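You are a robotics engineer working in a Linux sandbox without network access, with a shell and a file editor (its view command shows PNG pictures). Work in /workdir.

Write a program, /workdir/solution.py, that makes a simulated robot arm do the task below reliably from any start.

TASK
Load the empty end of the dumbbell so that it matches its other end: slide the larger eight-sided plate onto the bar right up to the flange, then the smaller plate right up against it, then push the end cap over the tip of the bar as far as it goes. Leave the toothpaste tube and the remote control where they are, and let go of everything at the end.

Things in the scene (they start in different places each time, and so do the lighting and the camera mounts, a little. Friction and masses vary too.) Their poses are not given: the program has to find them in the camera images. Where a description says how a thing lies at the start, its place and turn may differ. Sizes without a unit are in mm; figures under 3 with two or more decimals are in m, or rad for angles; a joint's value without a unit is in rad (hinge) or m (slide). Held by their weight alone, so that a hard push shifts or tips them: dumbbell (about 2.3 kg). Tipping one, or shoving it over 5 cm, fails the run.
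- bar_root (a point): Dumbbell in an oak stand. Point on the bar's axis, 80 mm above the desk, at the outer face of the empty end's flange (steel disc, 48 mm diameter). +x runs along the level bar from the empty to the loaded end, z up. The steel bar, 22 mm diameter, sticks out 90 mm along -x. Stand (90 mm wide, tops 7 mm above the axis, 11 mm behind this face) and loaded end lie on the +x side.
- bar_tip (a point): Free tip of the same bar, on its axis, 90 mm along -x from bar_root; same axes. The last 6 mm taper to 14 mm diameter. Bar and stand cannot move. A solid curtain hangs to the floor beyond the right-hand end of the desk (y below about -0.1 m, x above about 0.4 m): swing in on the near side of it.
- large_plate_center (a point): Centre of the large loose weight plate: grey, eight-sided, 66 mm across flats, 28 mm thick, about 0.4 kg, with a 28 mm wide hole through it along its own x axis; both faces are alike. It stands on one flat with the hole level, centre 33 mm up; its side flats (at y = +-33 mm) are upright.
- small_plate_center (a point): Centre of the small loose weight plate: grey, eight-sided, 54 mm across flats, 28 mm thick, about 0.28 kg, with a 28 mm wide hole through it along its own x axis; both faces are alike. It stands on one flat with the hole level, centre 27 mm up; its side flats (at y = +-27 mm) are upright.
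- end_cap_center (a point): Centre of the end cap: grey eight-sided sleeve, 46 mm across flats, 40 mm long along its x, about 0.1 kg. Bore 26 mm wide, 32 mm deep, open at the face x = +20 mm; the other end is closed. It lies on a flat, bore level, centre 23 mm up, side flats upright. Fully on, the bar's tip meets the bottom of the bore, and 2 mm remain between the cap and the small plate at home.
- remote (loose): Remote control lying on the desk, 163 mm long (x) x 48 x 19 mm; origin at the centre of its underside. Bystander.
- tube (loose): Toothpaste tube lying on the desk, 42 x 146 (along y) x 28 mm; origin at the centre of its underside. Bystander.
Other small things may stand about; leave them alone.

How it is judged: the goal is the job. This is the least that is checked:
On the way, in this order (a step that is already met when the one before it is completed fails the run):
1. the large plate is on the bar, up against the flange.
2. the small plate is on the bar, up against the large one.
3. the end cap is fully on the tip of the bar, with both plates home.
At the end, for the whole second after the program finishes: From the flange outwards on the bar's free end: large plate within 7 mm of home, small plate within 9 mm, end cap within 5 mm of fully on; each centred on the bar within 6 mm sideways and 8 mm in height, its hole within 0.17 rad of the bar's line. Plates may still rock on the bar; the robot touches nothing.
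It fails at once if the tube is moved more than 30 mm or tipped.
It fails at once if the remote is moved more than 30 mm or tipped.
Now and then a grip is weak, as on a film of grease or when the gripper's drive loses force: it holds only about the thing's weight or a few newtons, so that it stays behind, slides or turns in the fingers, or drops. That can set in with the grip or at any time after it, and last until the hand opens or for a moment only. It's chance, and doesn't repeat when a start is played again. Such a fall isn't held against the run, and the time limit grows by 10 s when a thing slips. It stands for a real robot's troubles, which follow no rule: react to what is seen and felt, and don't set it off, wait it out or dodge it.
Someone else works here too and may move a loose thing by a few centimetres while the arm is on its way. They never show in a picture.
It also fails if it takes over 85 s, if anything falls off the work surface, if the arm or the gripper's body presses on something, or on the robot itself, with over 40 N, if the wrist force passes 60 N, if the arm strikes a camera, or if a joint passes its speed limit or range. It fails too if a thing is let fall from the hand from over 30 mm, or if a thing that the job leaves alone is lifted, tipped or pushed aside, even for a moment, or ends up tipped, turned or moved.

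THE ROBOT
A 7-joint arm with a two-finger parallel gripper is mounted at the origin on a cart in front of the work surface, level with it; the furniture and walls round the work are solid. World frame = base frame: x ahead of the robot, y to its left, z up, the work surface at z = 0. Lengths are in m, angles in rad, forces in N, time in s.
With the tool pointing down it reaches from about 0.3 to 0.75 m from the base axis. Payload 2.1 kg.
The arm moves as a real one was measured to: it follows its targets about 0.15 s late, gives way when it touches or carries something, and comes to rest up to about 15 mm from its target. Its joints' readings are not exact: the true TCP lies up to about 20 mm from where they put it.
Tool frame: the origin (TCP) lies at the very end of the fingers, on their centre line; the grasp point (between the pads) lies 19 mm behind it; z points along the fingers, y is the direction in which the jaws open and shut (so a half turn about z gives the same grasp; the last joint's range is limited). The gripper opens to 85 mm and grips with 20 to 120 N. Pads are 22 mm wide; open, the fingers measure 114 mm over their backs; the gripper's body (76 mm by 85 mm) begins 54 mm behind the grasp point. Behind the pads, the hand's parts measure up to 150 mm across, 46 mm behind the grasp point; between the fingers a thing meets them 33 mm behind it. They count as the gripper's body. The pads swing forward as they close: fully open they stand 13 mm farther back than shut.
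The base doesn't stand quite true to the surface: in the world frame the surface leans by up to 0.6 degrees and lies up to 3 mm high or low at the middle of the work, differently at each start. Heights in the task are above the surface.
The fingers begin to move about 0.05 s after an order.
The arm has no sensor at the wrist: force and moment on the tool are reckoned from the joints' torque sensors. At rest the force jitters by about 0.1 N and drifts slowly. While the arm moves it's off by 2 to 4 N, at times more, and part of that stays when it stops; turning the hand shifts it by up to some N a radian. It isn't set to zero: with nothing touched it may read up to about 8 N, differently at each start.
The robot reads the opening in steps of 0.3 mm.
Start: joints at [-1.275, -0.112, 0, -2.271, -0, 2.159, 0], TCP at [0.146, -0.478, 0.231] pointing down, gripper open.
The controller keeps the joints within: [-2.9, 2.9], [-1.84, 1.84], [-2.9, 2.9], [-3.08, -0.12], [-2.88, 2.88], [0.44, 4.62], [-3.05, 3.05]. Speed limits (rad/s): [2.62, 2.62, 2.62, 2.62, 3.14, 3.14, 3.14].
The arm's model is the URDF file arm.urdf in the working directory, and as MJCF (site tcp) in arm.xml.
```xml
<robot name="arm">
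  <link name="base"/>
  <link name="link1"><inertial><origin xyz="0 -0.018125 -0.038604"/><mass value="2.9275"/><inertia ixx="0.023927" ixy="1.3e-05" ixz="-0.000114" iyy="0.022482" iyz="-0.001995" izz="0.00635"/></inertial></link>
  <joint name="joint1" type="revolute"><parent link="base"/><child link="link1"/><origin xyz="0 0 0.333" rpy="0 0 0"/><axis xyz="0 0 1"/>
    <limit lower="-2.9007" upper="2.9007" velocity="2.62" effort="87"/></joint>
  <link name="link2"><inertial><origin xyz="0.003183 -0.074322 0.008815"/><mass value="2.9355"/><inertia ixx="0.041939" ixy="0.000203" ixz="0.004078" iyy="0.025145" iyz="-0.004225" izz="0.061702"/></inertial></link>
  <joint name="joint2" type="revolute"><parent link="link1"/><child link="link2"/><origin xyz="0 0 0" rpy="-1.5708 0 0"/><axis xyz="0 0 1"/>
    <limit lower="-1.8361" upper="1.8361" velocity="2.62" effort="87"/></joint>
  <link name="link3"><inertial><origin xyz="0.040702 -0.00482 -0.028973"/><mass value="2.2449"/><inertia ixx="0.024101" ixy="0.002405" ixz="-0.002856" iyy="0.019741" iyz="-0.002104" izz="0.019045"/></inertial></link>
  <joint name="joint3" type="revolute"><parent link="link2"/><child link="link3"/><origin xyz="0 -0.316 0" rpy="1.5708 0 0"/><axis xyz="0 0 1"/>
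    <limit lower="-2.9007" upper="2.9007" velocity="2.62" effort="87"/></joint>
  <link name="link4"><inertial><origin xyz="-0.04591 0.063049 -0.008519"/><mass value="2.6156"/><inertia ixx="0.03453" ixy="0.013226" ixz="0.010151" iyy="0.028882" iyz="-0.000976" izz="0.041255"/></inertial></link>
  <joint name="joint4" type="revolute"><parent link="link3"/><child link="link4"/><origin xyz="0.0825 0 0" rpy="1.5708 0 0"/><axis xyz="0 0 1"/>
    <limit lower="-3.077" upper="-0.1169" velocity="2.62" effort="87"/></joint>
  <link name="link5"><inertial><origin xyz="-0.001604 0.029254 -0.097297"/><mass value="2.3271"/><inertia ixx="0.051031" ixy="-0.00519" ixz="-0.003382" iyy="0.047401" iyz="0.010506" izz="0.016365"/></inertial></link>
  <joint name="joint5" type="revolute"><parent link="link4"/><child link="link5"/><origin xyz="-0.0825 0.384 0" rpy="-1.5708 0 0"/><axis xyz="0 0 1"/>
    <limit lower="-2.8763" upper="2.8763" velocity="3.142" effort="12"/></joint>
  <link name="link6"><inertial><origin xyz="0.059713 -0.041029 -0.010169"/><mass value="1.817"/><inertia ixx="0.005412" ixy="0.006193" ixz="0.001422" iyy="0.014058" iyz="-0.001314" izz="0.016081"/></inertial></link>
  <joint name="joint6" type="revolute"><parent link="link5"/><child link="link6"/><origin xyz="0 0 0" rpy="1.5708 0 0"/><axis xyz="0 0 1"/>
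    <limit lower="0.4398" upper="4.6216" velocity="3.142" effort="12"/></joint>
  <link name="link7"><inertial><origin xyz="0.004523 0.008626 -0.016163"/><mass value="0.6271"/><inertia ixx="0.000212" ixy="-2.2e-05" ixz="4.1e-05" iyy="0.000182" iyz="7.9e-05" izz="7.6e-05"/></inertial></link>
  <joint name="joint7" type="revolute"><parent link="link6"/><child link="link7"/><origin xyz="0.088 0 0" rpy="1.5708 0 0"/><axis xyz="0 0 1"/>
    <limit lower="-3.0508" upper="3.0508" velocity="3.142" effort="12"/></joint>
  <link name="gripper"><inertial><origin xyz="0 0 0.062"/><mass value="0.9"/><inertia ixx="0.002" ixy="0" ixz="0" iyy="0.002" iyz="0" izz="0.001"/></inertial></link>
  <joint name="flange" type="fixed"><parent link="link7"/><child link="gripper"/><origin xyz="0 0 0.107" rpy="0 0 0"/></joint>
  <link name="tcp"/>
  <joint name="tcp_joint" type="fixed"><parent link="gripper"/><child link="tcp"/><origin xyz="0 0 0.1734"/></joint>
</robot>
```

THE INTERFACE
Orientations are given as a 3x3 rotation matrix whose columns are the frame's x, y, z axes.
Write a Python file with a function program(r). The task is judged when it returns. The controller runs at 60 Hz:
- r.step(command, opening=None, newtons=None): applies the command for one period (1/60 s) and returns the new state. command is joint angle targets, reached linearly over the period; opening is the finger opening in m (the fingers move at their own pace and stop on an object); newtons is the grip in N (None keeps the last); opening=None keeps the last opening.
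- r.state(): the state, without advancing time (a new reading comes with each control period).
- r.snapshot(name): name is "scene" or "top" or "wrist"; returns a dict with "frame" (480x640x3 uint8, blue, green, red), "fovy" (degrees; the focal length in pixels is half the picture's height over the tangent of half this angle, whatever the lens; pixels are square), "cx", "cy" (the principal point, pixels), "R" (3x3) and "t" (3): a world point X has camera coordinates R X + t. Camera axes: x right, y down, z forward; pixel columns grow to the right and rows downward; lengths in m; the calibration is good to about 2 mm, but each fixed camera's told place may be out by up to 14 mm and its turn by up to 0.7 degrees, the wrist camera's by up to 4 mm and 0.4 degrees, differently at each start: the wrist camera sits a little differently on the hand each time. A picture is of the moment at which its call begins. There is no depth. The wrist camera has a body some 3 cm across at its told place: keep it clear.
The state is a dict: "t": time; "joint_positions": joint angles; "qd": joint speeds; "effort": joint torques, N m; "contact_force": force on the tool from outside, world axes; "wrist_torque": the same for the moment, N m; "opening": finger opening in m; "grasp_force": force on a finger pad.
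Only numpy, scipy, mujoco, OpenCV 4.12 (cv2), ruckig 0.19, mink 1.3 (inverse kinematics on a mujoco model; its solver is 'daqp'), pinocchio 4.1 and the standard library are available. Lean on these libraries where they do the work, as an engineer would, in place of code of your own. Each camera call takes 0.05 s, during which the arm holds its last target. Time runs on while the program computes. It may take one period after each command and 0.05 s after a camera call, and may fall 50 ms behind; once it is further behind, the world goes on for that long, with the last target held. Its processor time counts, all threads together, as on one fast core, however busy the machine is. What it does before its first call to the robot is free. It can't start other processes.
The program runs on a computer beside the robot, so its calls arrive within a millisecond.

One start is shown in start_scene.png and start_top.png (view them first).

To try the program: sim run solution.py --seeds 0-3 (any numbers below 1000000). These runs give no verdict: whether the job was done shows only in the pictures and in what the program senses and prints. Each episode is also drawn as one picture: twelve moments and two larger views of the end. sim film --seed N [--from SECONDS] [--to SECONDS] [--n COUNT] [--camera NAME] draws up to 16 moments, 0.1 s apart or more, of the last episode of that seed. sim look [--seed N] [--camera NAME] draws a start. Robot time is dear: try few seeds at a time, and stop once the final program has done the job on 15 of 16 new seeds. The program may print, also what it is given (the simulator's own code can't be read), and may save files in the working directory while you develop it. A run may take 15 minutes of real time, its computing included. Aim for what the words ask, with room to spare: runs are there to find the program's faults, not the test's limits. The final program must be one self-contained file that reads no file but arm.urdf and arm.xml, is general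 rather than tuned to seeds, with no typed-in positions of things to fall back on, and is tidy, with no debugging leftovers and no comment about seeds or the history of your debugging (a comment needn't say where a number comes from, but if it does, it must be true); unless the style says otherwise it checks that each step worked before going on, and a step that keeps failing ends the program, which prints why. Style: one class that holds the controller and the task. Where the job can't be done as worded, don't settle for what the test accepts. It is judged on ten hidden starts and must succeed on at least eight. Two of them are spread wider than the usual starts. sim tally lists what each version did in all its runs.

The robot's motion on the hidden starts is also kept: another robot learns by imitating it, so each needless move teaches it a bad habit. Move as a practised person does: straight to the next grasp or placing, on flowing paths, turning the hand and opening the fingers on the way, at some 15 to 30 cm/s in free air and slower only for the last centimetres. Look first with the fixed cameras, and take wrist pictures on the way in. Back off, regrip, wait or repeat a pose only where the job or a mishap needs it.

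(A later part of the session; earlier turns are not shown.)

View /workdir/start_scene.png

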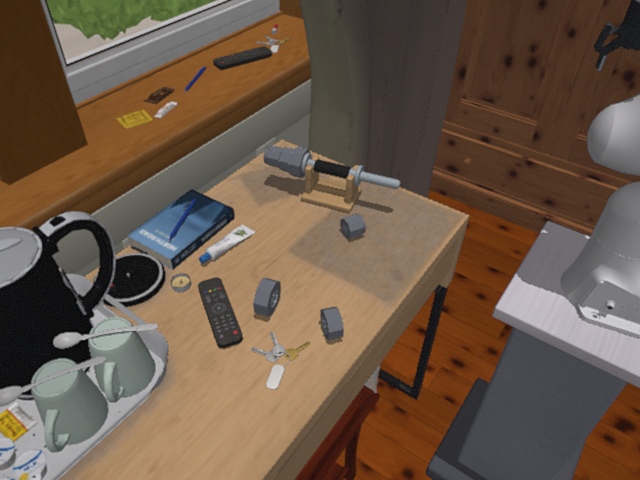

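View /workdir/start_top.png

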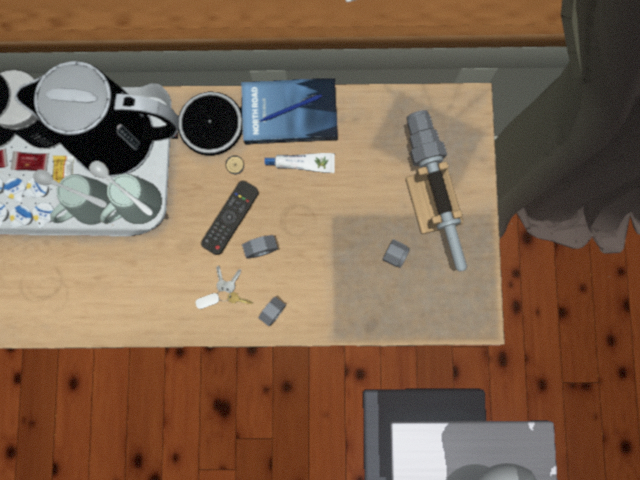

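```bash
cd /workdir; cat > solution.py <<'E'
"""Load a dumbbell's empty end: large plate, small plate, end cap.

The fixed cameras find everything roughly. Each part is then gripped from above by its side flats,
with the wrist camera on the side that goes onto the bar first, so that the part and the bar are
measured in the same pictures and the errors of the arm and of the camera's mount cancel.

A part's frame has x along its hole, pointing the way it goes onto the bar, and z up. The bar's
frame lies at its tip. A hand pose is (x, y, z, yaw, roll, pitch) of the TCP, with yaw unwrapped.
"""
import itertools
from collections import deque
from types import SimpleNamespace

import cv2
import mink
import mujoco
import numpy as np
import ruckig
from scipy.spatial.transform import Rotation

DT = 1 / 60
UP = np.array([0.0, 0.0, 1.0])

# Response of the arm to its targets: joint springs, a spring at the flange, friction and delay.
JOINT_STIFFNESS = np.diag([40.0, 30, 50, 25, 35, 25, 10])
JOINT_DAMPING = np.diag([4.5, 6.2, 5.2, 5.3, 3.3, 1.9, 1.0])
FLANGE_STIFFNESS = np.diag([750.0] * 3 + [15.0] * 3)
FLANGE_DAMPING = np.diag([37.0] * 3 + [2.0] * 3)
FRICTION = np.array([0.72, 0.95, 0.64, 0.75, 0.64, 0.78, 0.42])
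DELAY = 0.07
JOINT_LOW = np.array([-2.8, -1.75, -2.8, -3.03, -2.8, 0.5, -2.99])
JOINT_HIGH = np.array([2.8, 1.75, 2.8, -0.2, 2.8, 4.5, 2.99])
WRIST_REACH = 2.95          # how far the last joint is planned to turn either way

TRAVEL_SPEED = 0.28
HOVER = 0.14                # fingertip height that clears the dumbbell
SWING_POINT = np.array([0.31, -0.02, 0.22])   # on the near side of the curtain
GRIP_DEPTH = 0.014          # a held part's centre lies this far behind the TCP
GRIP_FORCE = 50.0
FINGER_ROOM = 0.014         # the jaws open this much wider than the part
PUSH_FORCE = 5.0            # well below what shifts the dumbbell
HOME_TOLERANCE = 0.003
ATTEMPTS = 5

BAR_HEIGHT, BAR_LENGTH = 0.080, 0.090
# The dumbbell seen from above: (from x, to x, half width, height of its top).
DUMBBELL_PLAN = ((0.008, 0.09, 0.011, 0.091), (0.10, 0.22, 0.047, 0.104), (0.23, 0.32, 0.036, 0.116))


# ---------------------------------------------------------------- geometry

def turn(axes, *angles):
    """Rotation matrix from angles about the named moving axes."""
    return Rotation.from_euler(axes.upper(), angles if len(angles) > 1 else angles[0]).as_matrix()


def pose(p, R=np.eye(3)):
    T = np.eye(4)
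    T[:3, :3], T[:3, 3] = R, p
    return T


def apply(T, points):
    return points @ T[:3, :3].T + T[:3, 3]


def heading(T):
    return np.arctan2(T[1, 0], T[0, 0])


def wrap(angle, period=2 * np.pi):
    return (angle + period / 2) % period - period / 2


def spread(*deviations):
    return np.diag(np.square(deviations))


def hand_matrix(hand):
    return pose(hand[:3], turn("zxy", hand[3], np.pi + hand[4], hand[5]))


def hand_vector(T, near_yaw):
    yaw, roll, pitch = Rotation.from_matrix(T[:3, :3] @ turn("x", np.pi)).as_euler("ZXY")
    return np.r_[T[:3, 3], near_yaw + wrap(yaw - near_yaw), roll, -pitch]


def shifted(hand, shift):
    return hand + np.r_[shift, 0, 0, 0]


def circle(x, radius, sides=24):
    a = (np.arange(sides) + 0.5) * 2 * np.pi / sides
    return np.c_[np.full(sides, x), radius * np.cos(a), radius * np.sin(a)]


def prism(x0, x1, width, bevel=0.0007):
    """Eight-sided prism along x, `width` across flats, with bevelled ends."""
    rings = ((x0, bevel), (x0 + bevel, 0), (x1 - bevel, 0), (x1, bevel))
    return np.vstack([circle(x, (width / 2 - b) / np.cos(np.pi / 8), 8) for x, b in rings])


def box(xs, ys, zs):
    return np.array(list(itertools.product(xs, ys, zs)))


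# Shapes are lists of convex pieces.
BAR = [np.vstack([circle(0, 0.007), circle(0.006, 0.011), circle(BAR_LENGTH, 0.011)]),
       np.vstack([circle(BAR_LENGTH, 0.024), circle(BAR_LENGTH + 0.007, 0.024)])]
BAR_END = [np.vstack([circle(0, 0.007), circle(0.006, 0.011), circle(0.04, 0.011)])]
CAP = [prism(-0.012, 0.020, 0.046), np.vstack([circle(-0.020, 0.022), circle(-0.012, 0.0225)])]
CAP_EITHER_WAY = [prism(-0.020, 0.020, 0.045, 0.001)]
HALF_TURN = pose([0, 0, 0], turn("z", np.pi))


def make_part(name, width, length, weight, home, grip_x, shape=None):
    """`home` is where its centre belongs along the bar, `grip_x` where along its hole it is gripped."""
    return SimpleNamespace(
        name=name, width=width, length=length, weight=weight, home=home, is_cap=shape is not None,
        shape=shape or [prism(-length / 2, length / 2, width)],
        grip=pose([grip_x, 0, -GRIP_DEPTH], turn("y", np.pi)),
        T=None, held=None, measured=False, on_bar=False, evidence=0.0)


# ---------------------------------------------------------------- pictures

def make_view(shot, T=None):
    """A picture prepared for measuring. T maps the working frame to the camera's."""
    image = shot["frame"].astype(np.float32)
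    blue, _, red = cv2.split(cv2.GaussianBlur(image, (3, 3), 0.7))
    warmth = (red - blue) / (red + blue + 10)
    return SimpleNamespace(
        image=image, warmth=warmth, grey=np.clip((0.075 - warmth) / 0.045, -1, 1),
        hidden=np.zeros(image.shape[:2], np.uint8),
        T=pose(shot["t"], shot["R"]) if T is None else T,
        f=image.shape[0] / 2 / np.tan(np.radians(shot["fovy"]) / 2),
        centre=np.array([shot["cx"], shot["cy"]]))


def reframed(view, T):
    """The same picture, with the frame at pose T as the working frame."""
    return SimpleNamespace(**{**vars(view), "T": view.T @ T, "hidden": view.hidden.copy()})


def project(view, points):
    c = apply(view.T, points)
    return view.f * c[..., :2] / np.maximum(c[..., 2:], 0.01) + view.centre


def unproject(view, pixel, height):
    camera = np.linalg.inv(view.T)
    ray = camera[:3, :3] @ np.r_[(pixel - view.centre) / view.f, 1]
    return camera[:3, 3] + ray * (height - camera[2, 3]) / ray[2]


def sample(image, pixels, outside=0):
    return cv2.remap(image, pixels.astype(np.float32), None, cv2.INTER_LINEAR,
                     borderMode=cv2.BORDER_CONSTANT, borderValue=outside)


def paint(mask, pixels):
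    corners = (np.clip(pixels, -2000, 2000) * 16).astype(np.int32)
    cv2.fillConvexPoly(mask, cv2.convexHull(corners), 1, shift=4)


def in_sight(view, point):
    return not sample(view.hidden, project(view, point)[None, None], 1).any()


def outline(view, shape, T, count=70):
    """Points along the outline of a shape, and their outward normals in the picture."""
    hulls = []
    for piece in shape:
        corners = apply(T, piece)
        pixels = project(view, corners)
        order = cv2.convexHull(pixels.astype(np.float32), returnPoints=False)[:, 0]
        hulls.append((corners[order], pixels[order]))
    edges = [np.roll(pixels, -1, 0) - pixels for _, pixels in hulls]
    lengths = [np.linalg.norm(e, axis=1) + 1e-9 for e in edges]
    outward = [e[:, ::-1] * [1, -1] / n[:, None] for e, n in zip(edges, lengths)]
    spacing = sum(n.sum() for n in lengths) / count
    points, normals = [], []
    for i, (corners, _) in enumerate(hulls):
        ends = np.cumsum(lengths[i])
        along = np.arange(spacing / 2, ends[-1], spacing)
        k = np.searchsorted(ends, along)
        share = ((ends[k] - along) / lengths[i][k])[:, None]
        found = corners[k] * share + corners[(k + 1) % len(corners)] * (1 - share)
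        keep = np.ones(len(k), bool)
        for j, (_, other) in enumerate(hulls):
            if j != i:
                keep &= ((project(view, found)[:, None] - other) * outward[j]).sum(2).max(1) > 0.5
        points.append(found[keep])
        normals.append(outward[i][k][keep])
    return np.vstack(points), np.vstack(normals)


def rim(view, T):
    """Points round the bright rim of a plate's hole, and their outward normals in the picture."""
    points = apply(T, circle(0.0146, 0.0175, 36))
    pixels = project(view, points)
    normals = (np.roll(pixels, -1, 0) - np.roll(pixels, 1, 0))[:, ::-1] * [1, -1]
    normals *= np.sign(((pixels - pixels.mean(0)) * normals).sum(1))[:, None]
    return points, normals / (np.linalg.norm(normals, axis=1, keepdims=True) + 1e-9)


def find_edges(view, points, normals, reach, bright):
    """Pixels from each point along its normal to an edge; which points are in sight; which found one.

    An edge is a step from grey to the warm colour of wood, or from bright to dark if `bright`.
    """
    steps = np.arange(-reach - 3, reach + 4)
    pixels = project(view, points)[:, None] + steps[:, None] * normals[:, None]
    hidden = sample(view.hidden, pixels, 1) > 0
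    visible = ~(hidden[:, reach] | hidden[:, reach + 6])
    colour = sample(view.image, pixels)
    if bright:
        level = -0.4 * np.log(colour.sum(2) + 30)
    else:
        level = np.minimum(sample(view.warmth, pixels, -1), 0.2)
    rise = (level[:, 5:-1] + level[:, 4:-2] - level[:, 2:-4] - level[:, 1:-5]) / 2
    rise[hidden[:, 1:-5] | hidden[:, 5:-1]] = 0
    k = np.argmax(rise * (1 - 0.3 * np.abs(steps[3:-3]) / reach), 1)
    rows = np.arange(len(k))
    near = colour[rows[:, None], k[:, None] + np.arange(1, 6)]
    if bright:
        near = -near.sum(2)
    else:  # only the change of hue, which a shadow beside the edge does not make
        total = near.sum(2, keepdims=True) + 1e-3
        near = (near - near[:, :1] * total / total[:, :1]) @ [-1, 0, 1]
    share = np.clip((near - near[:, :1]) / np.maximum(near[:, 4:] - near[:, :1], 1e-3), 0, 1)
    return steps[k + 3] + 1.5 - share[:, 1:4].sum(1), visible, visible & (rise[rows, k] > 0.045)


def fit(view, features, start, covariance, reaches=(9, 4, 3)):
    """Fit a pose to the picture's edges, given a prior on its shift and turn in the working frame.

    `features(T)` lists (points, normals, bright). The result holds the pose, its covariance, how
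    many points are in sight, and the share of those that lie on an edge.
    """
    prior, T, change = np.linalg.inv(covariance), start, np.zeros(6)
    for reach in reaches:
        rows, gaps, seen = [np.zeros((0, 6))], [np.zeros(0)], 0
        for points, normals, bright in features(T):
            if not len(points):
                continue
            distance, visible, found = find_edges(view, points, normals, reach, bright)
            c = apply(view.T, points)
            depth = np.maximum(c[:, 2:], 0.01)
            slope = np.c_[normals, -(normals * c[:, :2] / depth).sum(1)] * view.f / depth @ view.T[:3, :3]
            rows.append(np.c_[slope, np.cross(points - T[:3, 3], slope)][found])
            gaps.append(distance[found])
            seen += visible.sum()
        J = np.vstack(rows)
        gap = np.concatenate(gaps) + J @ change
        for scale in (reach, reach / 2, reach / 3, reach / 3):
            weight = 0.5 / (1 + ((gap - J @ change) / scale) ** 2) ** 2
            information = prior + J.T @ (J * weight[:, None])
            change = np.linalg.solve(information, J.T @ (gap * weight))
        T = pose(start[:3, 3] + change[:3], Rotation.from_rotvec(change[3:]).as_matrix() @ start[:3, :3])
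    return SimpleNamespace(T=T, covariance=np.linalg.inv(information), seen=seen,
                           support=(np.abs(gap - J @ change) < 1.0).sum() / max(seen, 1))


def fit_outline(view, shape, start, covariance, reaches=(9, 4, 3)):
    return fit(view, lambda T: [(*outline(view, shape, T), False)], start, covariance, reaches)


def search(view, shape, poses, radius):
    """Best match of a grey shape within `radius` of the given poses: (score up to 1, pose)."""
    scale = view.f / max(apply(view.T, poses[0][:3, 3])[2], 0.05)
    shrink = max(1, round(0.002 * scale))
    band, reach = max(2, round(0.005 * scale / shrink)), int(radius * scale / shrink) + 1
    outlines = [[project(view, apply(T, piece)) for piece in shape] for T in poses]
    everything = np.vstack([piece for pieces in outlines for piece in pieces])
    corner = np.floor(everything.min(0)) - (band + 1) * shrink
    size = np.ceil((everything.max(0) - corner) / shrink).astype(int) + band + 2
    best = (0.0, poses[0])
    if size.max() > 300:
        return best
    grid = np.stack(np.meshgrid(*map(np.arange, size + 2 * reach)), -1) * shrink + corner - reach * shrink
    window = sample(view.grey, grid) * (1 - sample(view.hidden, grid, 1))
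    for T, pieces in zip(poses, outlines):
        inside = np.zeros(size[::-1], np.float32)
        for piece in pieces:
            paint(inside, (piece - corner) / shrink)
        inside = (cv2.blur(inside, (3, 3)) > 0.7).astype(np.float32)
        around = cv2.dilate(inside, np.ones((2 * band + 1,) * 2)) - inside
        template = (inside / max(inside.sum(), 1) - around / max(around.sum(), 1)) / 2
        _, score, _, at = cv2.minMaxLoc(cv2.matchTemplate(window, template, cv2.TM_CCORR))
        if score > best[0]:
            pixel = project(view, T[:3, 3]) + (np.array(at) - reach) * shrink
            best = (score, pose(unproject(view, pixel, T[2, 3]), T[:3, :3]))
    return best


def standing_poses(p):
    return [pose(p, turn("z", yaw)) for yaw in np.arange(12) * np.pi / 12]


def seam_evidence(view, T):
    """Positive if the groove round the cap's closed end shows on the -x side of T, negative if on +x."""
    camera = np.linalg.inv(view.T @ T)[:3, 3]
    ring = circle(0, 0.0228, 32)
    ring = ring[ring[:, 1:] @ camera[1:] > 0.6 * 0.0228 * np.linalg.norm(camera[1:])]
    evidence = 0.0
    for end in (-1, 1):
        pixels = project(view, apply(T, ring[:, None] + end * np.linspace(0.008, 0.016, 17)[:, None] * [1, 0, 0]))
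        if sample(view.hidden, pixels, 1).any():
            return 0.0
        level = np.log(sample(view.image, pixels).sum(2) + 30)
        profile = (level - level.mean(1, keepdims=True)).mean(0)
        flanks = np.minimum(np.maximum.accumulate(profile), np.maximum.accumulate(profile[::-1])[::-1])
        evidence -= end * ((flanks - profile).max() + 0.2 * np.median(np.ptp(level[:, 2:-4], axis=1)))
    return evidence


def find_dumbbell(view):
    """Pose of the bar's tip in an overhead view, from the dumbbell's plan at the bar's height."""
    cell, size, half, middle = 0.004, 240, 48, 0.16
    grid = np.stack(np.meshgrid(np.arange(size), np.arange(size)), -1) * cell + [0.15, -0.35]
    pixels = project(view, np.dstack([grid, np.full((size, size), BAR_HEIGHT)]))
    grey = sample(cv2.blur(view.grey, (2, 2)), pixels)
    dark = np.clip((150 - sample(view.image, pixels).sum(2)) / 40, -1, 1)
    local = np.stack(np.meshgrid(*[np.arange(-half, half + 1) * cell] * 2), -1)
    best = (0.5, None)
    for yaw in np.arange(-1.2, 1.21, 0.08):
        x, y = np.moveaxis(local @ turn("z", yaw)[:2, :2], -1, 0)
        x, y = x + middle, np.abs(y)
        steel = (x > 0) & (x < 0.1) & (y < 0.010) | (x > 0.235) & (x < 0.325) & (y < 0.022)
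        wood = (x > -0.02) & (x < 0.085) & (y < 0.026) & ((y > 0.014) | (x < -0.003))
        handle = (x > 0.125) & (x < 0.195) & (y < 0.009)
        score = (cv2.matchTemplate(grey, np.float32(steel / steel.sum() - wood / wood.sum()), cv2.TM_CCORR)
                 + cv2.matchTemplate(dark, np.float32(handle / handle.sum()), cv2.TM_CCORR)) / 3
        _, top, _, (col, row) = cv2.minMaxLoc(score)
        if top > best[0]:
            centre = pose(np.r_[grid[row + half, col + half], BAR_HEIGHT], turn("z", yaw))
            best = (top, centre @ pose([-middle, 0, 0]))
    if best[1] is None:
        return None
    return fit_outline(view, BAR, best[1], spread(0.01, 0.01, 1e-4, 1e-4, 1e-4, 0.05), (4, 3)).T


def grey_spots(view):
    """Pixels of an overhead view at the middle of grey patches, in reach and as thick as a part."""
    brightness = view.image.sum(2)
    grey = (view.warmth < 0.07) & (view.warmth > -0.15) & (brightness > 60) & (brightness < 600)
    grey = cv2.morphologyEx(grey.astype(np.uint8), cv2.MORPH_CLOSE, np.ones((2, 2)))
    depth = cv2.GaussianBlur(cv2.distanceTransform(grey, cv2.DIST_L2, 5), (0, 0), 1.5)
    depth *= np.linalg.inv(view.T)[2, 3] / view.f
    peaks = (depth == cv2.dilate(depth, np.ones((15, 15)))) & (depth > 0.008) & (depth < 0.036)
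    spots = []
    for pixel in np.argwhere(peaks)[:, ::-1]:
        if (0.25 < np.hypot(*unproject(view, pixel, 0.03)[:2]) < 0.85
                and all(np.linalg.norm(pixel - other) > 8 for other in spots)):
            spots.append(pixel)
    return spots


def fingertip_edges(view, T):
    """Edges of the fully open pads that stand out against the background, in the tool frame."""
    edges = []
    for side in (1, -1):
        y, z = side * 0.0427, -0.0155
        for a, b in (((-0.0104, y + side * 0.002, z), (-0.0104, y + side * 0.005, z)),
                     ((-0.005, y, z), (0.005, y, z)), ((0.010, y, z - 0.006), (0.010, y, z - 0.011))):
            points = apply(T, np.linspace(a, b, 6))
            pixels = project(view, points)
            normal = (pixels[-1] - pixels[0])[::-1] * [1, -1]
            inner = project(view, apply(T, np.array([0, y + side * 0.004, z - 0.012])))
            normal *= np.sign(normal @ (pixels[0] - inner)) / np.linalg.norm(normal)
            edges.append((points, np.tile(normal, (6, 1)), False))
    return edges


def hide_fingers(view, opening):
    """Mark what the fingers cover in a view whose working frame is the tool's."""
    y, tip = opening / 2, -0.0155 * (opening / 0.085) ** 2
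    for side in (1, -1):
        pad = box((-0.012, 0.012), (side * (y - 0.001), side * (y + 0.011)), (tip + 0.001, tip - 0.04))
        links = box((-0.017, 0.03), (side * (y - 0.004), side * 0.09), (tip - 0.043, -0.08))
        paint(view.hidden, project(view, np.vstack([pad, links])))


class Mishap(Exception):
    """A step did not work, but the part can be tried again."""


class DumbbellLoader:
    """The arm's controller and the task."""

    def __init__(self, robot):
        cv2.setNumThreads(1)
        self.model = mujoco.MjModel.from_xml_path("arm.xml")
        self.model.jnt_range[:] = np.c_[JOINT_LOW, JOINT_HIGH]
        self.data = mujoco.MjData(self.model)
        self.ik = mink.Configuration(self.model)
        self.ik_limits = [mink.ConfigurationLimit(self.model)]
        self.tcp_task = mink.FrameTask("tcp", "site", position_cost=1.0, orientation_cost=[0.05, 0.3, 0.3])
        self.elbow_task = mink.PostureTask(self.model, cost=[0, 0, 0.1, 0, 0, 0, 0])
        self.elbow_task.set_target(np.zeros(7))
        self.parts = [make_part("large plate", 0.066, 0.028, 3.9, BAR_LENGTH - 0.014, 0.0),
                      make_part("small plate", 0.054, 0.028, 2.7, BAR_LENGTH - 0.042, -0.0015),
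                      make_part("end cap", 0.046, 0.040, 1.0, 0.012, 0.0, CAP)]
        self.bar = SimpleNamespace(T=None, covariance=None, seen_from=None)
        self.desk = 0.0             # height of the desk as the arm's readings have it
        self.camera = None          # tool frame to wrist camera frame

        self.robot = robot
        self.state = robot.state()
        q = self.state["joint_positions"]
        self.ik.update(q)
        self.goal = hand_vector(self.tcp(), q[0] - q[6])
        self.strokes = []
        self.clock, self.last_step = 0.0, self.state["t"]
        self.history = deque([(0.0, q)], maxlen=12)
        self.velocity, self.acceleration = np.zeros(7), np.zeros(7)
        self.trim = np.zeros(7)     # integral of the tracking error
        self.yielding = False       # in contact: leave the arm soft
        self.payload, self.borne = 0.0, 0.0
        self.force = np.array(self.state["contact_force"])
        self.opening = 0.085
        self.carried = None
        self.last_look = -np.inf

    # ------------------------------------------------------------ controller

    def tcp(self):
        self.data.qpos[:] = self.state["joint_positions"]
        mujoco.mj_kinematics(self.model, self.data)
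        return pose(self.data.site_xpos[0], self.data.site_xmat[0].reshape(3, 3))

    def step(self, lead=0.0):
        """Follow the planned strokes for one period, aiming `lead` seconds further ahead."""
        elapsed = np.clip(self.state["t"] - self.last_step, DT, 4 * DT)
        self.last_step = self.state["t"]
        times, past = zip(*self.history)
        due = [np.interp(self.clock + elapsed - DT - DELAY, times, joint) for joint in np.transpose(past)]
        error = due - self.state["joint_positions"]
        self.clock += elapsed
        self.strokes = [s for s in self.strokes if s.end > self.clock - 0.5]

        self.tcp_task.set_target(mink.SE3.from_matrix(hand_matrix(self.planned(self.clock))))
        for _ in range(2):
            self.ik.integrate_inplace(mink.solve_ik(self.ik, [self.tcp_task, self.elbow_task], 1.0, "daqp",
                                                    damping=1e-6, limits=self.ik_limits), 1.0)
        q = self.ik.q
        velocity = (q - past[-1]) / elapsed
        self.acceleration += 0.6 * (np.clip((velocity - self.velocity) / elapsed, -8, 8) - self.acceleration)
        self.velocity = velocity
        self.history.append((self.clock, q))

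        if self.yielding:
            error[:] = 0
        self.trim = np.clip(self.trim + 2.0 * error * elapsed, -0.03, 0.03)
        self.borne += np.clip(self.payload - self.borne, -15 * elapsed, 15 * elapsed)
        command = q + velocity * lead + self.trim + 0.5 * error + self.feed_forward(q, error)
        self.state = self.robot.step(np.clip(command, JOINT_LOW - 0.04, JOINT_HIGH + 0.04), self.opening, GRIP_FORCE)
        self.force += 0.25 * (self.state["contact_force"] - self.force)
        if self.carried and self.state["opening"] < self.carried.width - 0.005:
            raise Mishap(f"the {self.carried.name} slipped out of the fingers")

    def feed_forward(self, q, error):
        """Offset of the joint targets that makes up for inertia, damping, friction and the load."""
        self.data.qpos[:] = q
        mujoco.mj_forward(self.model, self.data)
        J, at_tcp, torque = np.zeros((6, 7)), np.zeros((3, 7)), np.zeros(7)
        mujoco.mj_jacBody(self.model, self.data, J[:3], J[3:], self.model.body("gripper").id)
        mujoco.mj_jacSite(self.model, self.data, at_tcp, None, 0)
        mujoco.mj_mulM(self.model, self.data, torque, self.acceleration)
        torque += (JOINT_DAMPING + J.T @ FLANGE_DAMPING @ J) @ self.velocity + at_tcp[2] * self.borne
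        torque += FRICTION * np.tanh((self.velocity + 0.05 * self.acceleration + 3 * error) / 0.012)
        return np.linalg.solve(JOINT_STIFFNESS + J.T @ FLANGE_STIFFNESS @ J, torque)

    # ------------------------------------------------------------ motion: a sum of overlapping strokes

    @staticmethod
    def stroke(change, start, speed=TRAVEL_SPEED, duration=None, initial_rate=0.0):
        """A jerk-limited straight change of the hand's pose."""
        sizes = np.array([np.linalg.norm(change[:3]), abs(change[3]), np.linalg.norm(change[4:])]) + 1e-5
        request = ruckig.InputParameter(1)
        request.current_position, request.target_position = [0.0], [1.0]
        request.current_velocity = [initial_rate]
        request.max_velocity = [max(min([speed, 2.0, 0.7] / sizes), initial_rate)]
        request.max_acceleration = [max(min([0.8, 5.0, 2.0] / sizes), initial_rate ** 2)]
        request.max_jerk = [max(min([5.0, 30.0, 12.0] / sizes), 2 * initial_rate ** 3)]
        request.minimum_duration = duration
        profile = ruckig.Trajectory(1)
        ruckig.Ruckig(1).calculate(request, profile)
        return SimpleNamespace(change=change, start=start, end=start + profile.duration, profile=profile)

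    @staticmethod
    def outstanding(strokes, t):
        """What the strokes have still to cover at time t."""
        return sum((s.change * (1 - s.profile.at_time(max(t - s.start, 0.0))[0][0])
                    for s in strokes if s.end > t), np.zeros(6))

    def planned(self, t):
        return self.goal - self.outstanding(self.strokes, t)

    def time_left(self):
        return max((s.end for s in self.strokes), default=-np.inf) - self.clock

    def add(self, strokes):
        self.strokes += strokes
        self.goal = self.goal + sum(s.change for s in strokes)

    def move(self, goal, speed=TRAVEL_SPEED, overlap=0.35):
        """Go on to `goal`, starting `overlap` seconds before the present motion ends."""
        self.add([self.stroke(goal - self.goal, self.clock + max(self.time_left() - overlap, 0), speed)])

    def route(self, corners, goal, start):
        """Strokes from the present goal by way of the corners, turning the hand evenly on the way."""
        legs = np.diff([self.goal[:3], *corners, goal[:3]], axis=0)
        turning = self.stroke(np.r_[0, 0, 0, goal[3:] - self.goal[3:]], start)
        speed = TRAVEL_SPEED
        while True:
            strokes = []
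            for leg in legs:
                stroke = self.stroke(np.r_[leg, 0, 0, 0], 0.0, speed)
                begin = strokes[-1].end - min(0.45, stroke.end / 2, strokes[-1].profile.duration / 2) if strokes else start
                stroke.start, stroke.end = begin, begin + stroke.end
                strokes.append(stroke)
            if strokes[-1].end >= turning.end + 0.1 or speed < 0.06:
                return strokes + [self.stroke(turning.change, start, duration=max(strokes[-1].end - start - 0.25, 0.1))]
            speed *= 0.85

    def steer(self, goal):
        """Bend the present motion so that it ends at `goal`."""
        change = goal - self.goal
        if np.linalg.norm(change * [1, 1, 1, 0.1, 0.1, 0.1]) > 0.0003:
            self.add([self.stroke(change, self.clock, duration=0.3)])

    def brake(self):
        """Give up the present motion and come to rest."""
        here = self.planned(self.clock)
        velocity = (here - self.planned(self.clock - DT)) / DT
        reach = np.clip(np.linalg.norm(velocity * [1, 1, 1, 0.12, 0.3, 0.3]) * 0.6, 0.03, 0.18)
        self.goal, self.strokes = here, []
        self.add([self.stroke(velocity * reach, self.clock, initial_rate=1 / reach)])

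    def finish(self, early=0.0):
        """Run until `early` seconds before the hand arrives."""
        while self.time_left() + DELAY > early:
            self.step()

    def wait_until(self, condition, timeout):
        end = self.clock + timeout
        while not condition() and self.clock < end:
            self.step()
        return condition()

    # ------------------------------------------------------------ seeing

    def survey(self):
        """Find the dumbbell and the parts with the fixed cameras, and the wrist camera on the hand."""
        top, scene, wrist = (make_view(self.robot.snapshot(name)) for name in ("top", "scene", "wrist"))
        self.state = self.robot.state()
        wrist = reframed(wrist, self.tcp())
        wrist.warmth = (wrist.image[..., 2] - wrist.image[..., 0]) / 400
        pads = fit(wrist, lambda T: fingertip_edges(wrist, T), np.eye(4),
                   spread(0.004, 0.004, 0.004, 0.003, 0.003, 0.003), (20, 8, 4, 3))
        self.camera = wrist.T @ pads.T if pads.support > 0.5 else wrist.T

        self.bar.T = find_dumbbell(top)
        if self.bar.T is None:
            raise RuntimeError("the dumbbell is not to be seen")
        matches = [[self.match_from_above(top, part, spot) for part in self.parts] for spot in grey_spots(top)]
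        chosen = max(itertools.permutations(matches, 3), default=[[(0.0, None)] * 3] * 3,
                     key=lambda spots: sum(spot[i][0] for i, spot in enumerate(spots)))
        for i, part in enumerate(self.parts):
            score, part.T = chosen[i][i]
            if score < 1.2:
                raise RuntimeError(f"the {part.name} is not to be seen")
        cap = self.parts[-1]
        for view in (top, scene):
            T = search(view, CAP_EITHER_WAY, [cap.T], 0.045 if view is scene else 0.004)[1]
            seen = fit_outline(view, CAP_EITHER_WAY, T, spread(0.01, 0.01, 1e-4, 1e-4, 1e-4, 0.05), (3, 2))
            if seen.support > 0.7:
                self.weigh_cap_direction(cap, seam_evidence(view, seen.T))

    @staticmethod
    def match_from_above(view, part, pixel):
        """How well the part explains a grey spot in an overhead view (up to 2), and its pose there."""
        score, T = search(view, part.shape, standing_poses(unproject(view, pixel, part.width / 2)), 0.012)
        if score < 0.6:
            return score, T
        seen = fit_outline(view, part.shape, T, spread(0.01, 0.01, 1e-4, 1e-4, 1e-4, 0.2), (3, 2))
        return score + seen.support, seen.T

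    @staticmethod
    def weigh_cap_direction(cap, evidence):
        cap.evidence = min(cap.evidence, 0.15) + evidence
        if cap.evidence < 0:
            cap.T, cap.evidence = cap.T @ HALF_TURN, -cap.evidence

    def look_due(self, interval=0.25):
        return self.clock - self.last_look >= interval

    def look(self):
        """Take a wrist picture without breaking the motion. Returns it in the world and tool frames."""
        self.step(lead=1.5 * DT)
        hand = self.tcp()
        in_tool = make_view(self.robot.snapshot("wrist"), self.camera)
        self.state, self.last_look = self.robot.state(), self.clock
        paint(in_tool.hidden, project(in_tool, box((-0.0195, 0.04), (-0.09, 0.09), (-0.083,))))
        view = reframed(in_tool, np.eye(4))
        hide_fingers(view, self.state["opening"])
        if self.carried:
            paint(view.hidden, project(view, apply(self.carried.held, np.vstack(self.carried.shape) * 1.08)))
        view.T, view.hand = self.camera @ np.linalg.inv(hand), hand
        return view, in_tool

    def in_frame(self, point):
        """Whether the wrist camera has the point in front of the fingers."""
        x, y, z = apply(self.camera @ np.linalg.inv(self.tcp()), point)
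        return abs(x) < 0.68 * z and -0.5 * z < y < 0.35 * z

    def observe_part(self, view, part):
        """Measure a part that stands on the desk. Returns whether it was seen."""
        def measure(T):
            seen = fit_outline(view, part.shape, T, spread(0.02, 0.02, 0.008, 0.008, 0.008, 0.2))
            level = abs(seen.T[2, 3] - part.width / 2 - self.desk) < 0.028
            return seen.T if level and seen.seen >= 36 and seen.support > 0.72 else None

        T = measure(part.T) if part.measured else None
        if T is None:
            score, T = search(view, part.shape, standing_poses(part.T[:3, 3]), 0.07)
            T = measure(T if T[:3, 0] @ part.T[:3, 0] > 0 else T @ HALF_TURN) if score > 0.45 else None
        if T is None:
            return False
        self.note_offset(T[:3, 3] - part.T[:3, 3])
        self.desk = T[2, 3] - part.width / 2
        part.T, part.measured = pose(T[:3, 3], turn("z", heading(T))), True
        if part.is_cap:
            self.weigh_cap_direction(part, seam_evidence(view, T))
        return True

    def note_offset(self, offset):
        """The first thing measured from the wrist tells how far off the fixed camera has them all."""
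        if self.bar.seen_from is None and not any(part.measured for part in self.parts):
            for thing in (self.bar, *self.parts):
                thing.T = pose(thing.T[:3, 3] + offset, thing.T[:3, :3])
            self.desk += offset[2]

    def observe_bar(self, view):
        """Update the bar's pose from a wrist picture. Returns whether it was seen."""
        bar, view = self.bar, reframed(view, np.eye(4))
        for part in self.parts:
            if part.on_bar and part is not self.carried:
                paint(view.hidden, project(view, apply(part.T, np.vstack(part.shape) * 1.1)))
        seen = None
        if bar.seen_from is not None:
            drift = 0.001 + 0.03 * np.linalg.norm(view.hand[:3, 3] - bar.seen_from[:3, 3])
            prior = bar.covariance + spread(drift, drift, drift, 0.001, 0.001, 0.004)
            seen = fit_outline(view, BAR, bar.T, prior, (14, 6, 3, 3))
        if (seen is None or seen.support < 0.6) and in_sight(view, bar.T[:3, 3]):
            score, T = search(view, BAR_END, [bar.T], 0.045)
            if score > 0.45:
                seen = fit_outline(view, BAR, T, spread(0.01, 0.01, 0.012, 0.008, 0.008, 0.04), (14, 6, 3, 3))
        if seen is None or seen.seen < 10 or seen.support < 0.6:
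            return False
        if bar.seen_from is None and (seen.seen < 25 or seen.covariance[:3, :3].trace() > 0.006 ** 2):
            return False
        T = pose(seen.T[:3, 3], turn("zy", heading(seen.T), -np.arcsin(seen.T[2, 0])))
        self.note_offset(T[:3, 3] - bar.T[:3, 3])
        for part in self.parts:
            if part.on_bar:
                part.T = T @ np.linalg.inv(bar.T) @ part.T
        bar.T, bar.covariance, bar.seen_from = T, seen.covariance, view.hand
        return True

    def observe_held(self, view, part):
        """Measure how the part sits in the fingers. Returns whether it was seen."""
        def features(T):
            points, normals = outline(view, part.shape, T, 100)
            at_pads = np.abs(normals[:, 0]) > 0.97
            below = (normals[:, 1] < -0.2) & ~at_pads
            edges = [(points[below], normals[below], False), (points[at_pads], normals[at_pads], True)]
            return edges if part.is_cap else edges + [(*rim(view, T), True)]

        prior = spread(0.004, 0.001, 0.004, 0.01, 0.08, 0.01)
        best = fit(view, features, part.held, prior, (10, 5, 3))
        if best.support < 0.55:
            tries = [pose(part.held[:3, 3] + [0, 0, drop], turn("y", pitch) @ part.held[:3, :3])
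                     for drop, pitch in itertools.product((0, 0.007, 0.014), (-0.3, 0, 0.3))]
            best = max((fit(view, features, T, prior, (14, 6, 3)) for T in tries), key=lambda f: f.support)
        if best.support < 0.55:
            return False
        part.held = best.T
        return True

    # ------------------------------------------------------------ planning

    def grasp_options(self, part):
        """Hand poses that grip the part with its leading face towards the camera."""
        azimuth = np.arctan2(part.T[1, 3], part.T[0, 3])
        options = []
        for T in (part.T,) if part.is_cap else (part.T, part.T @ HALF_TURN):
            hand = hand_vector(T @ np.linalg.inv(part.grip), azimuth)
            for yaw in hand[3] + np.array([-2 * np.pi, 0, 2 * np.pi]):
                possible = np.clip(yaw, azimuth - WRIST_REACH, azimuth + WRIST_REACH)
                if abs(possible - yaw) <= (0.2 if part.is_cap else 0.04):
                    options.append(np.r_[hand[:3], possible, hand[4:]])
        return options

    def loading_options(self):
        """(yaw, roll) of the hand at the bar. Leaning it round the bar keeps the last joint in range."""
        options = []
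        for side in (1, -1):
            yaw, lean = heading(self.bar.T) - side * np.pi, 0.0
            for x, y, _ in apply(self.bar.T, box((-0.06, BAR_LENGTH), (0,), (0,))):
                excess = abs(np.arctan2(y, x) - yaw) - WRIST_REACH
                lean = max(lean, excess / (3.3 - 3.15 * np.hypot(x, y)))
            options.append((yaw, -side * lean))
        return [(yaw, roll) for yaw, roll in options if -0.12 < roll < 0.3] or [min(options, key=lambda o: abs(o[1]))]

    def least_turning(self, yaw, stages):
        """Index of the first stage's (yaw, roll) that turns the hand least over all stages."""
        def cost(choice):
            yaws, rolls = np.transpose([stage[i] for stage, i in zip(stages, choice)])
            return np.abs(np.diff(np.r_[yaw, yaws])).sum() + 4 * np.abs(rolls).sum()
        return min(itertools.product(*(range(len(stage)) for stage in stages)), key=cost)[0]

    def stages_from(self, part):
        """The choices of (yaw, roll) for fetching and loading this part and those after it."""
        names = [p.name for p in self.parts]
        return [stage for p in self.parts[names.index(part.name):]
                for stage in ([hand[3:5] for hand in self.grasp_options(p)], self.loading_options())]

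    def hand_at_bar(self, part, along, loading, lower=0.0):
        """Hand pose that has the held part's centre on the bar's line, `along` from the tip."""
        yaw, roll = loading
        T = self.bar.T @ pose([along, 0, -lower], turn("x", -roll))
        return hand_vector(T @ np.linalg.inv(part.held), yaw)

    def along_bar(self, part):
        return (np.linalg.inv(self.bar.T) @ self.tcp() @ part.held)[0, 3]

    def clearances(self, part, hands):
        """For each hand pose, the room between the carried part or fingers and each thing on the desk."""
        x, y = part.length / 2, part.width / 2
        body = np.vstack([apply(part.held, box((-x, x), np.linspace(-y, y, 5), (-y,))),
                          box((-0.012, 0.012), (-y - 0.012, y + 0.012), (0,)),
                          box((-0.015, 0.015), (-y - 0.022, y + 0.022), (-0.04,))])
        frames = Rotation.from_euler("ZXY", hands[:, 3:] + [0, np.pi, 0]).as_matrix()
        points = hands[:, None, :3] + body @ frames.transpose(0, 2, 1)
        local = apply(np.linalg.inv(self.bar.T), points)
        rooms = []
        for x0, x1, half_width, top in DUMBBELL_PLAN:
            beside = np.hypot(local[..., 0] - np.clip(local[..., 0], x0, x1), local[..., 1]) - half_width
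            rooms.append(np.maximum(beside, local[..., 2] + BAR_HEIGHT - top))
        for other in self.parts:
            if other is not part:
                offset = points - other.T[:3, 3]
                beside = np.linalg.norm(offset[..., :2], axis=2) - np.hypot(other.width, other.length) / 2
                rooms.append(np.maximum(beside, offset[..., 2] - other.width / 2))
        return np.min(rooms, axis=2).T

    def plan_carry(self, part, goal):
        """The shortest low way from the grip to `goal` before the bar that keeps clear of everything."""
        start = self.goal
        side = np.sign((start[:3] - goal[:3]) @ self.bar.T[:3, 1])
        beside = goal[:3] + side * 0.08 * self.bar.T[:3, 1]
        ways = []
        for rise in (0.0, 0.02, 0.04, 0.06, 0.085):
            lifted = np.r_[start[:2], goal[2] + rise]
            for corners in ([], [beside + rise * UP]) + (([goal[:3] + rise * UP],) if rise else ()):
                length = np.linalg.norm(np.diff([lifted, *corners, goal[:3]], axis=0), axis=1).sum()
                ways.append((length + 2 * rise, lifted, corners))
        needed = np.minimum(0.014, self.clearances(part, start[None])[0] - 0.003)
        best = (-np.inf, None)
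        for _, lifted, corners in sorted(ways, key=lambda way: way[0]):
            lift = self.stroke(np.r_[lifted - start[:3], 0, 0, 0], self.clock)
            self.goal = start + lift.change
            strokes = [lift] + self.route(corners, goal, lift.end - 0.3)
            self.goal = start
            times = np.linspace(self.clock, max(s.end for s in strokes), 40)
            spare = (self.clearances(part, np.array([goal - self.outstanding(strokes, t) for t in times])) - needed).min()
            if spare > best[0]:
                best = (spare, strokes)
            if spare >= 0:
                break
        return best[1]

    # ------------------------------------------------------------ the task

    def run(self):
        self.survey()
        for part in self.parts:
            for _ in range(ATTEMPTS):
                try:
                    self.fetch(part)
                    self.slide_on(part, self.carry(part))
                    self.let_go(part)
                    break
                except Mishap as mishap:
                    print(f"{self.state['t']:.1f} s: {mishap}")
                    self.recover(part)
            else:
                raise RuntimeError(f"could not load the {part.name} in {ATTEMPTS} attempts")
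        self.finish()

    def fetch(self, part):
        """Go over the part, measuring it on the way in, then down to grip it."""
        grasp = self.grasp_options(part)[self.least_turning(self.goal[3], self.stages_from(part))]

        def above():
            return np.r_[grasp[:2], self.desk + HOVER, grasp[3:]]

        def update():
            view, _ = self.look()
            if self.bar.seen_from is None:
                self.observe_bar(view)
            found = self.in_frame(part.T[:3, 3]) and self.observe_part(view, part)
            return found, min(self.grasp_options(part), key=lambda hand: abs(hand[3] - grasp[3]))

        corners = [SWING_POINT] if self.goal[1] < -0.15 else []
        self.add(self.route(corners, above(), self.clock + max(self.time_left() - 0.25, 0)))
        self.opening = part.width + FINGER_ROOM
        seen_at, deadline = -np.inf, self.clock + self.time_left() + 3.0
        while self.time_left() > 0.4 or self.clock - seen_at > 0.4:
            if self.clock > deadline and self.time_left() < 0:
                raise Mishap(f"the {part.name} is not where it was")
            wanted = self.time_left() < 1.2 and self.in_frame(part.T[:3, 3])
            if self.look_due() and (wanted or self.bar.seen_from is None and self.in_frame(self.bar.T[:3, 3])):
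                found, grasp = update()
                seen_at = self.clock if found else seen_at
                self.steer(above())
            else:
                self.step()

        self.move(grasp, 0.16, overlap=0.4)
        free = self.force[2]
        while self.time_left() + DELAY > 0:
            if self.look_due() and self.time_left() > 0.4:
                _, grasp = update()
                if np.linalg.norm((grasp - self.goal)[:4] * [1, 1, 0, 0.03]) > 0.012:
                    raise Mishap(f"the {part.name} has moved")
                self.steer(grasp)
            else:
                self.step()
            if self.force[2] - free > 9:
                raise Mishap(f"the fingers met something on the way down to the {part.name}")

        self.yielding, self.opening = True, 0.0
        self.wait_until(lambda: self.state["grasp_force"] > 0.5 * GRIP_FORCE
                        and self.state["opening"] < part.width + 0.002, 0.7)
        if abs(self.state["opening"] - part.width) > 0.004:
            raise Mishap(f"the fingers did not close on the {part.name}'s flats")
        centre = apply(np.linalg.inv(self.tcp()), part.T[:3, 3])
        part.held, self.carried = pose(centre * [1, 0, 1], part.grip[:3, :3]), part
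        self.wait_until(lambda: False, 0.08)

    def carry(self, part):
        """Bring the part in line with the bar, a little before its tip. Returns the hand's (yaw, roll)."""
        stages = self.stages_from(part)[1:]
        loading = stages[0][self.least_turning(self.goal[3], stages)]
        standoff = np.clip(np.hypot(*self.bar.T[:2, 3]) - 0.325, part.length / 2 + 0.02, part.length / 2 + 0.036)
        self.add(self.plan_carry(part, self.hand_at_bar(part, -standoff, loading)))
        self.yielding, self.payload = False, part.weight
        self.last_look = self.clock
        bar_seen = held_seen = -np.inf
        deadline = self.clock + self.time_left() + 2.0
        while self.time_left() > 0.3 or self.clock - bar_seen > 0.35 or held_seen < 0:
            if self.clock > deadline:
                raise Mishap(f"the {part.name} and the bar are not both to be seen")
            near = self.time_left() < 0.9 and self.in_frame(self.bar.T[:3, 3])
            if self.look_due(0.2 if near else 0.5):
                view, in_tool = self.look()
                held_seen = self.clock if self.observe_held(in_tool, part) else held_seen
                bar_seen = self.clock if near and self.observe_bar(view) else bar_seen
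                self.steer(self.hand_at_bar(part, -standoff, loading))
            else:
                self.step()
        return loading

    def slide_on(self, part, loading):
        """Thread the part over the tip and push it home, gently."""
        entry = -part.length / 2
        legs = [(entry + 0.008, 0.05, 0.0), (part.home - 0.007, 0.10, 0.001), (part.home + 0.004, 0.025, 0.0015)]
        free = None
        for along, speed, lower in legs:
            self.move(self.hand_at_bar(part, along, loading, lower), speed, overlap=0.3 if free is None else 0.2)
            end = self.clock + self.time_left() - (0.2 if along < part.home else -DELAY - 0.05)
            while self.clock < end:
                at = self.along_bar(part)
                if self.look_due(0.2 if at < entry else 0.4) and along < part.home and not entry - 0.006 < at < entry + 0.008:
                    view, in_tool = self.look()
                    if at < entry:
                        self.observe_held(in_tool, part)
                    self.observe_bar(view)
                    self.steer(self.hand_at_bar(part, along, loading, lower))
                else:
                    self.step()
                push = -self.force @ self.bar.T[:3, 0]
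                self.yielding = at > entry - 0.002
                if free is None or not self.yielding:
                    free = push if free is None else free + 0.2 * (push - free)
                if push - free > PUSH_FORCE:
                    break
            else:
                continue
            break
        self.brake()
        at = self.along_bar(part)
        part.on_bar = at > entry + 0.015
        part.T = self.tcp() @ part.held
        if part.home - at > HOME_TOLERANCE:
            raise Mishap(f"the {part.name} stuck {1000 * (part.home - at):.0f} mm short of home")

    def let_go(self, part):
        """Open the fingers and draw them out, checking on the way that the part has stayed home."""
        self.carried, self.payload, self.opening = None, 0.0, part.width + FINGER_ROOM
        self.wait_until(lambda: self.state["opening"] > part.width + 0.005, 1.0)
        self.yielding = False
        self.move(shifted(self.goal, -0.075 * hand_matrix(self.goal)[:3, 2]), overlap=1.0)
        self.finish(early=0.33)
        view, _ = self.look()

    def recover(self, part):
        raise RuntimeError("no recovery")


def program(r):
    try:
        DumbbellLoader(r).run()
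    except RuntimeError as error:
        print(f"Stopped: {error}")
E
cat > surro.py <<'E'
from kin import *
import solution as S,time,sys
from collections import deque
class Fake:
    def __init__(s,frs=1.0):
        s.m=mujoco.MjModel.from_xml_path('arm.xml');s.m.opt.timestep=1/600;s.m.opt.gravity[:]=0
        s.m.dof_frictionloss[:]=np.array([.84,1.2,.75,.89,.76,.93,.49])*frs;s.m.dof_solref[:]=[.004,1];s.m.dof_solimp[:,:2]=.999
        s.d=mujoco.MjData(s.m);s.d.qpos[:]=[-1.275,-.112,0,-2.271,0,2.159,0];s.c=s.d.qpos.copy();s.f=s.c.copy();s.buf=deque([s.c]*24,24);s.log=[]
    def state(s): return dict(t=s.d.time,joint_positions=s.d.qpos.copy(),qd=s.d.qvel.copy(),contact_force=np.zeros(3),opening=.085,grasp_force=0)
    def step(s,c,o=None,n=None):
        for i in range(10):
            s.buf.append(s.c+(c-s.c)*(i+1)/10);s.f+=(s.buf[0]-s.f)/18
            mujoco.mj_forward(s.m,s.d);J=np.zeros((6,7));mujoco.mj_jacBody(s.m,s.d,J[:3],J[3:],8)
            s.d.qfrc_applied[:]=(S.JOINT_STIFFNESS+J.T@S.FLANGE_STIFFNESS@J)@(s.f-s.d.qpos)-(S.JOINT_DAMPING+J.T@S.FLANGE_DAMPING@J)@s.d.qvel-J[2]*2.5
            mujoco.mj_step(s.m,s.d)
        s.c=c.copy();s.log.append((s.d.time,s.d.qpos.copy(),L.history[-1][1],c.copy(),s.d.qvel.copy()));return s.state()
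r=Fake(float(sys.argv[1]));L=S.DumbbellLoader(r)
def run():
    while L.time_left()>-.6:
        if L.look_due(.3) and 0<L.time_left()<1.2:
            L.step(1.5/60);[r.step(r.c) for _ in range(3)];L.state=r.state();L.last_look=L.clock
        else: L.step()
L.add(L.route([S.SWING_POINT],np.array([.51,.396,.14,-1.07,0,0]),0));L.move(np.array([.51,.396,.02,-1.07,0,0]),.16,.4);run()
L.move(np.array([.51,.396,.07,-1.07,0,0]));L.add(L.route([[.35,.1,.07]],np.array([.35,.02,.07,-3.14,-.1,0]),L.clock+L.time_left()-.3));L.move(np.array([.40,.02,.07,-3.14,-.1,0]),.05,.3);run()
L.steer(L.goal+[0,.003,0,0,0,0]);run();L.yielding=True;L.move(L.goal+[.09,0,0,0,0,0],.1);run();L.yielding=False
L.move(L.goal+[0,.3,0,2,0,0]);L.finish(.9);L.brake();run()
t,Q,R,C,V=map(np.array,zip(*r.log))
Rd=np.array([np.interp(t-.07,t,R[:,j]) for j in range(7)]).T
P=np.array([fk(q)[0] for q in Q]);Pd=np.array([fk(q)[0] for q in Rd])
plot(t,[('speed',np.linalg.norm(np.gradient(P,t,axis=0),axis=1)),('err mm',(P-Pd)*1000,-6,6),('qerr',(Q-Rd)*1000,-20,20),('cmd-ref',(C-R)),('qd',V)],'m.png')
E
python surro.py 1.0
```

View /workdir/m.png

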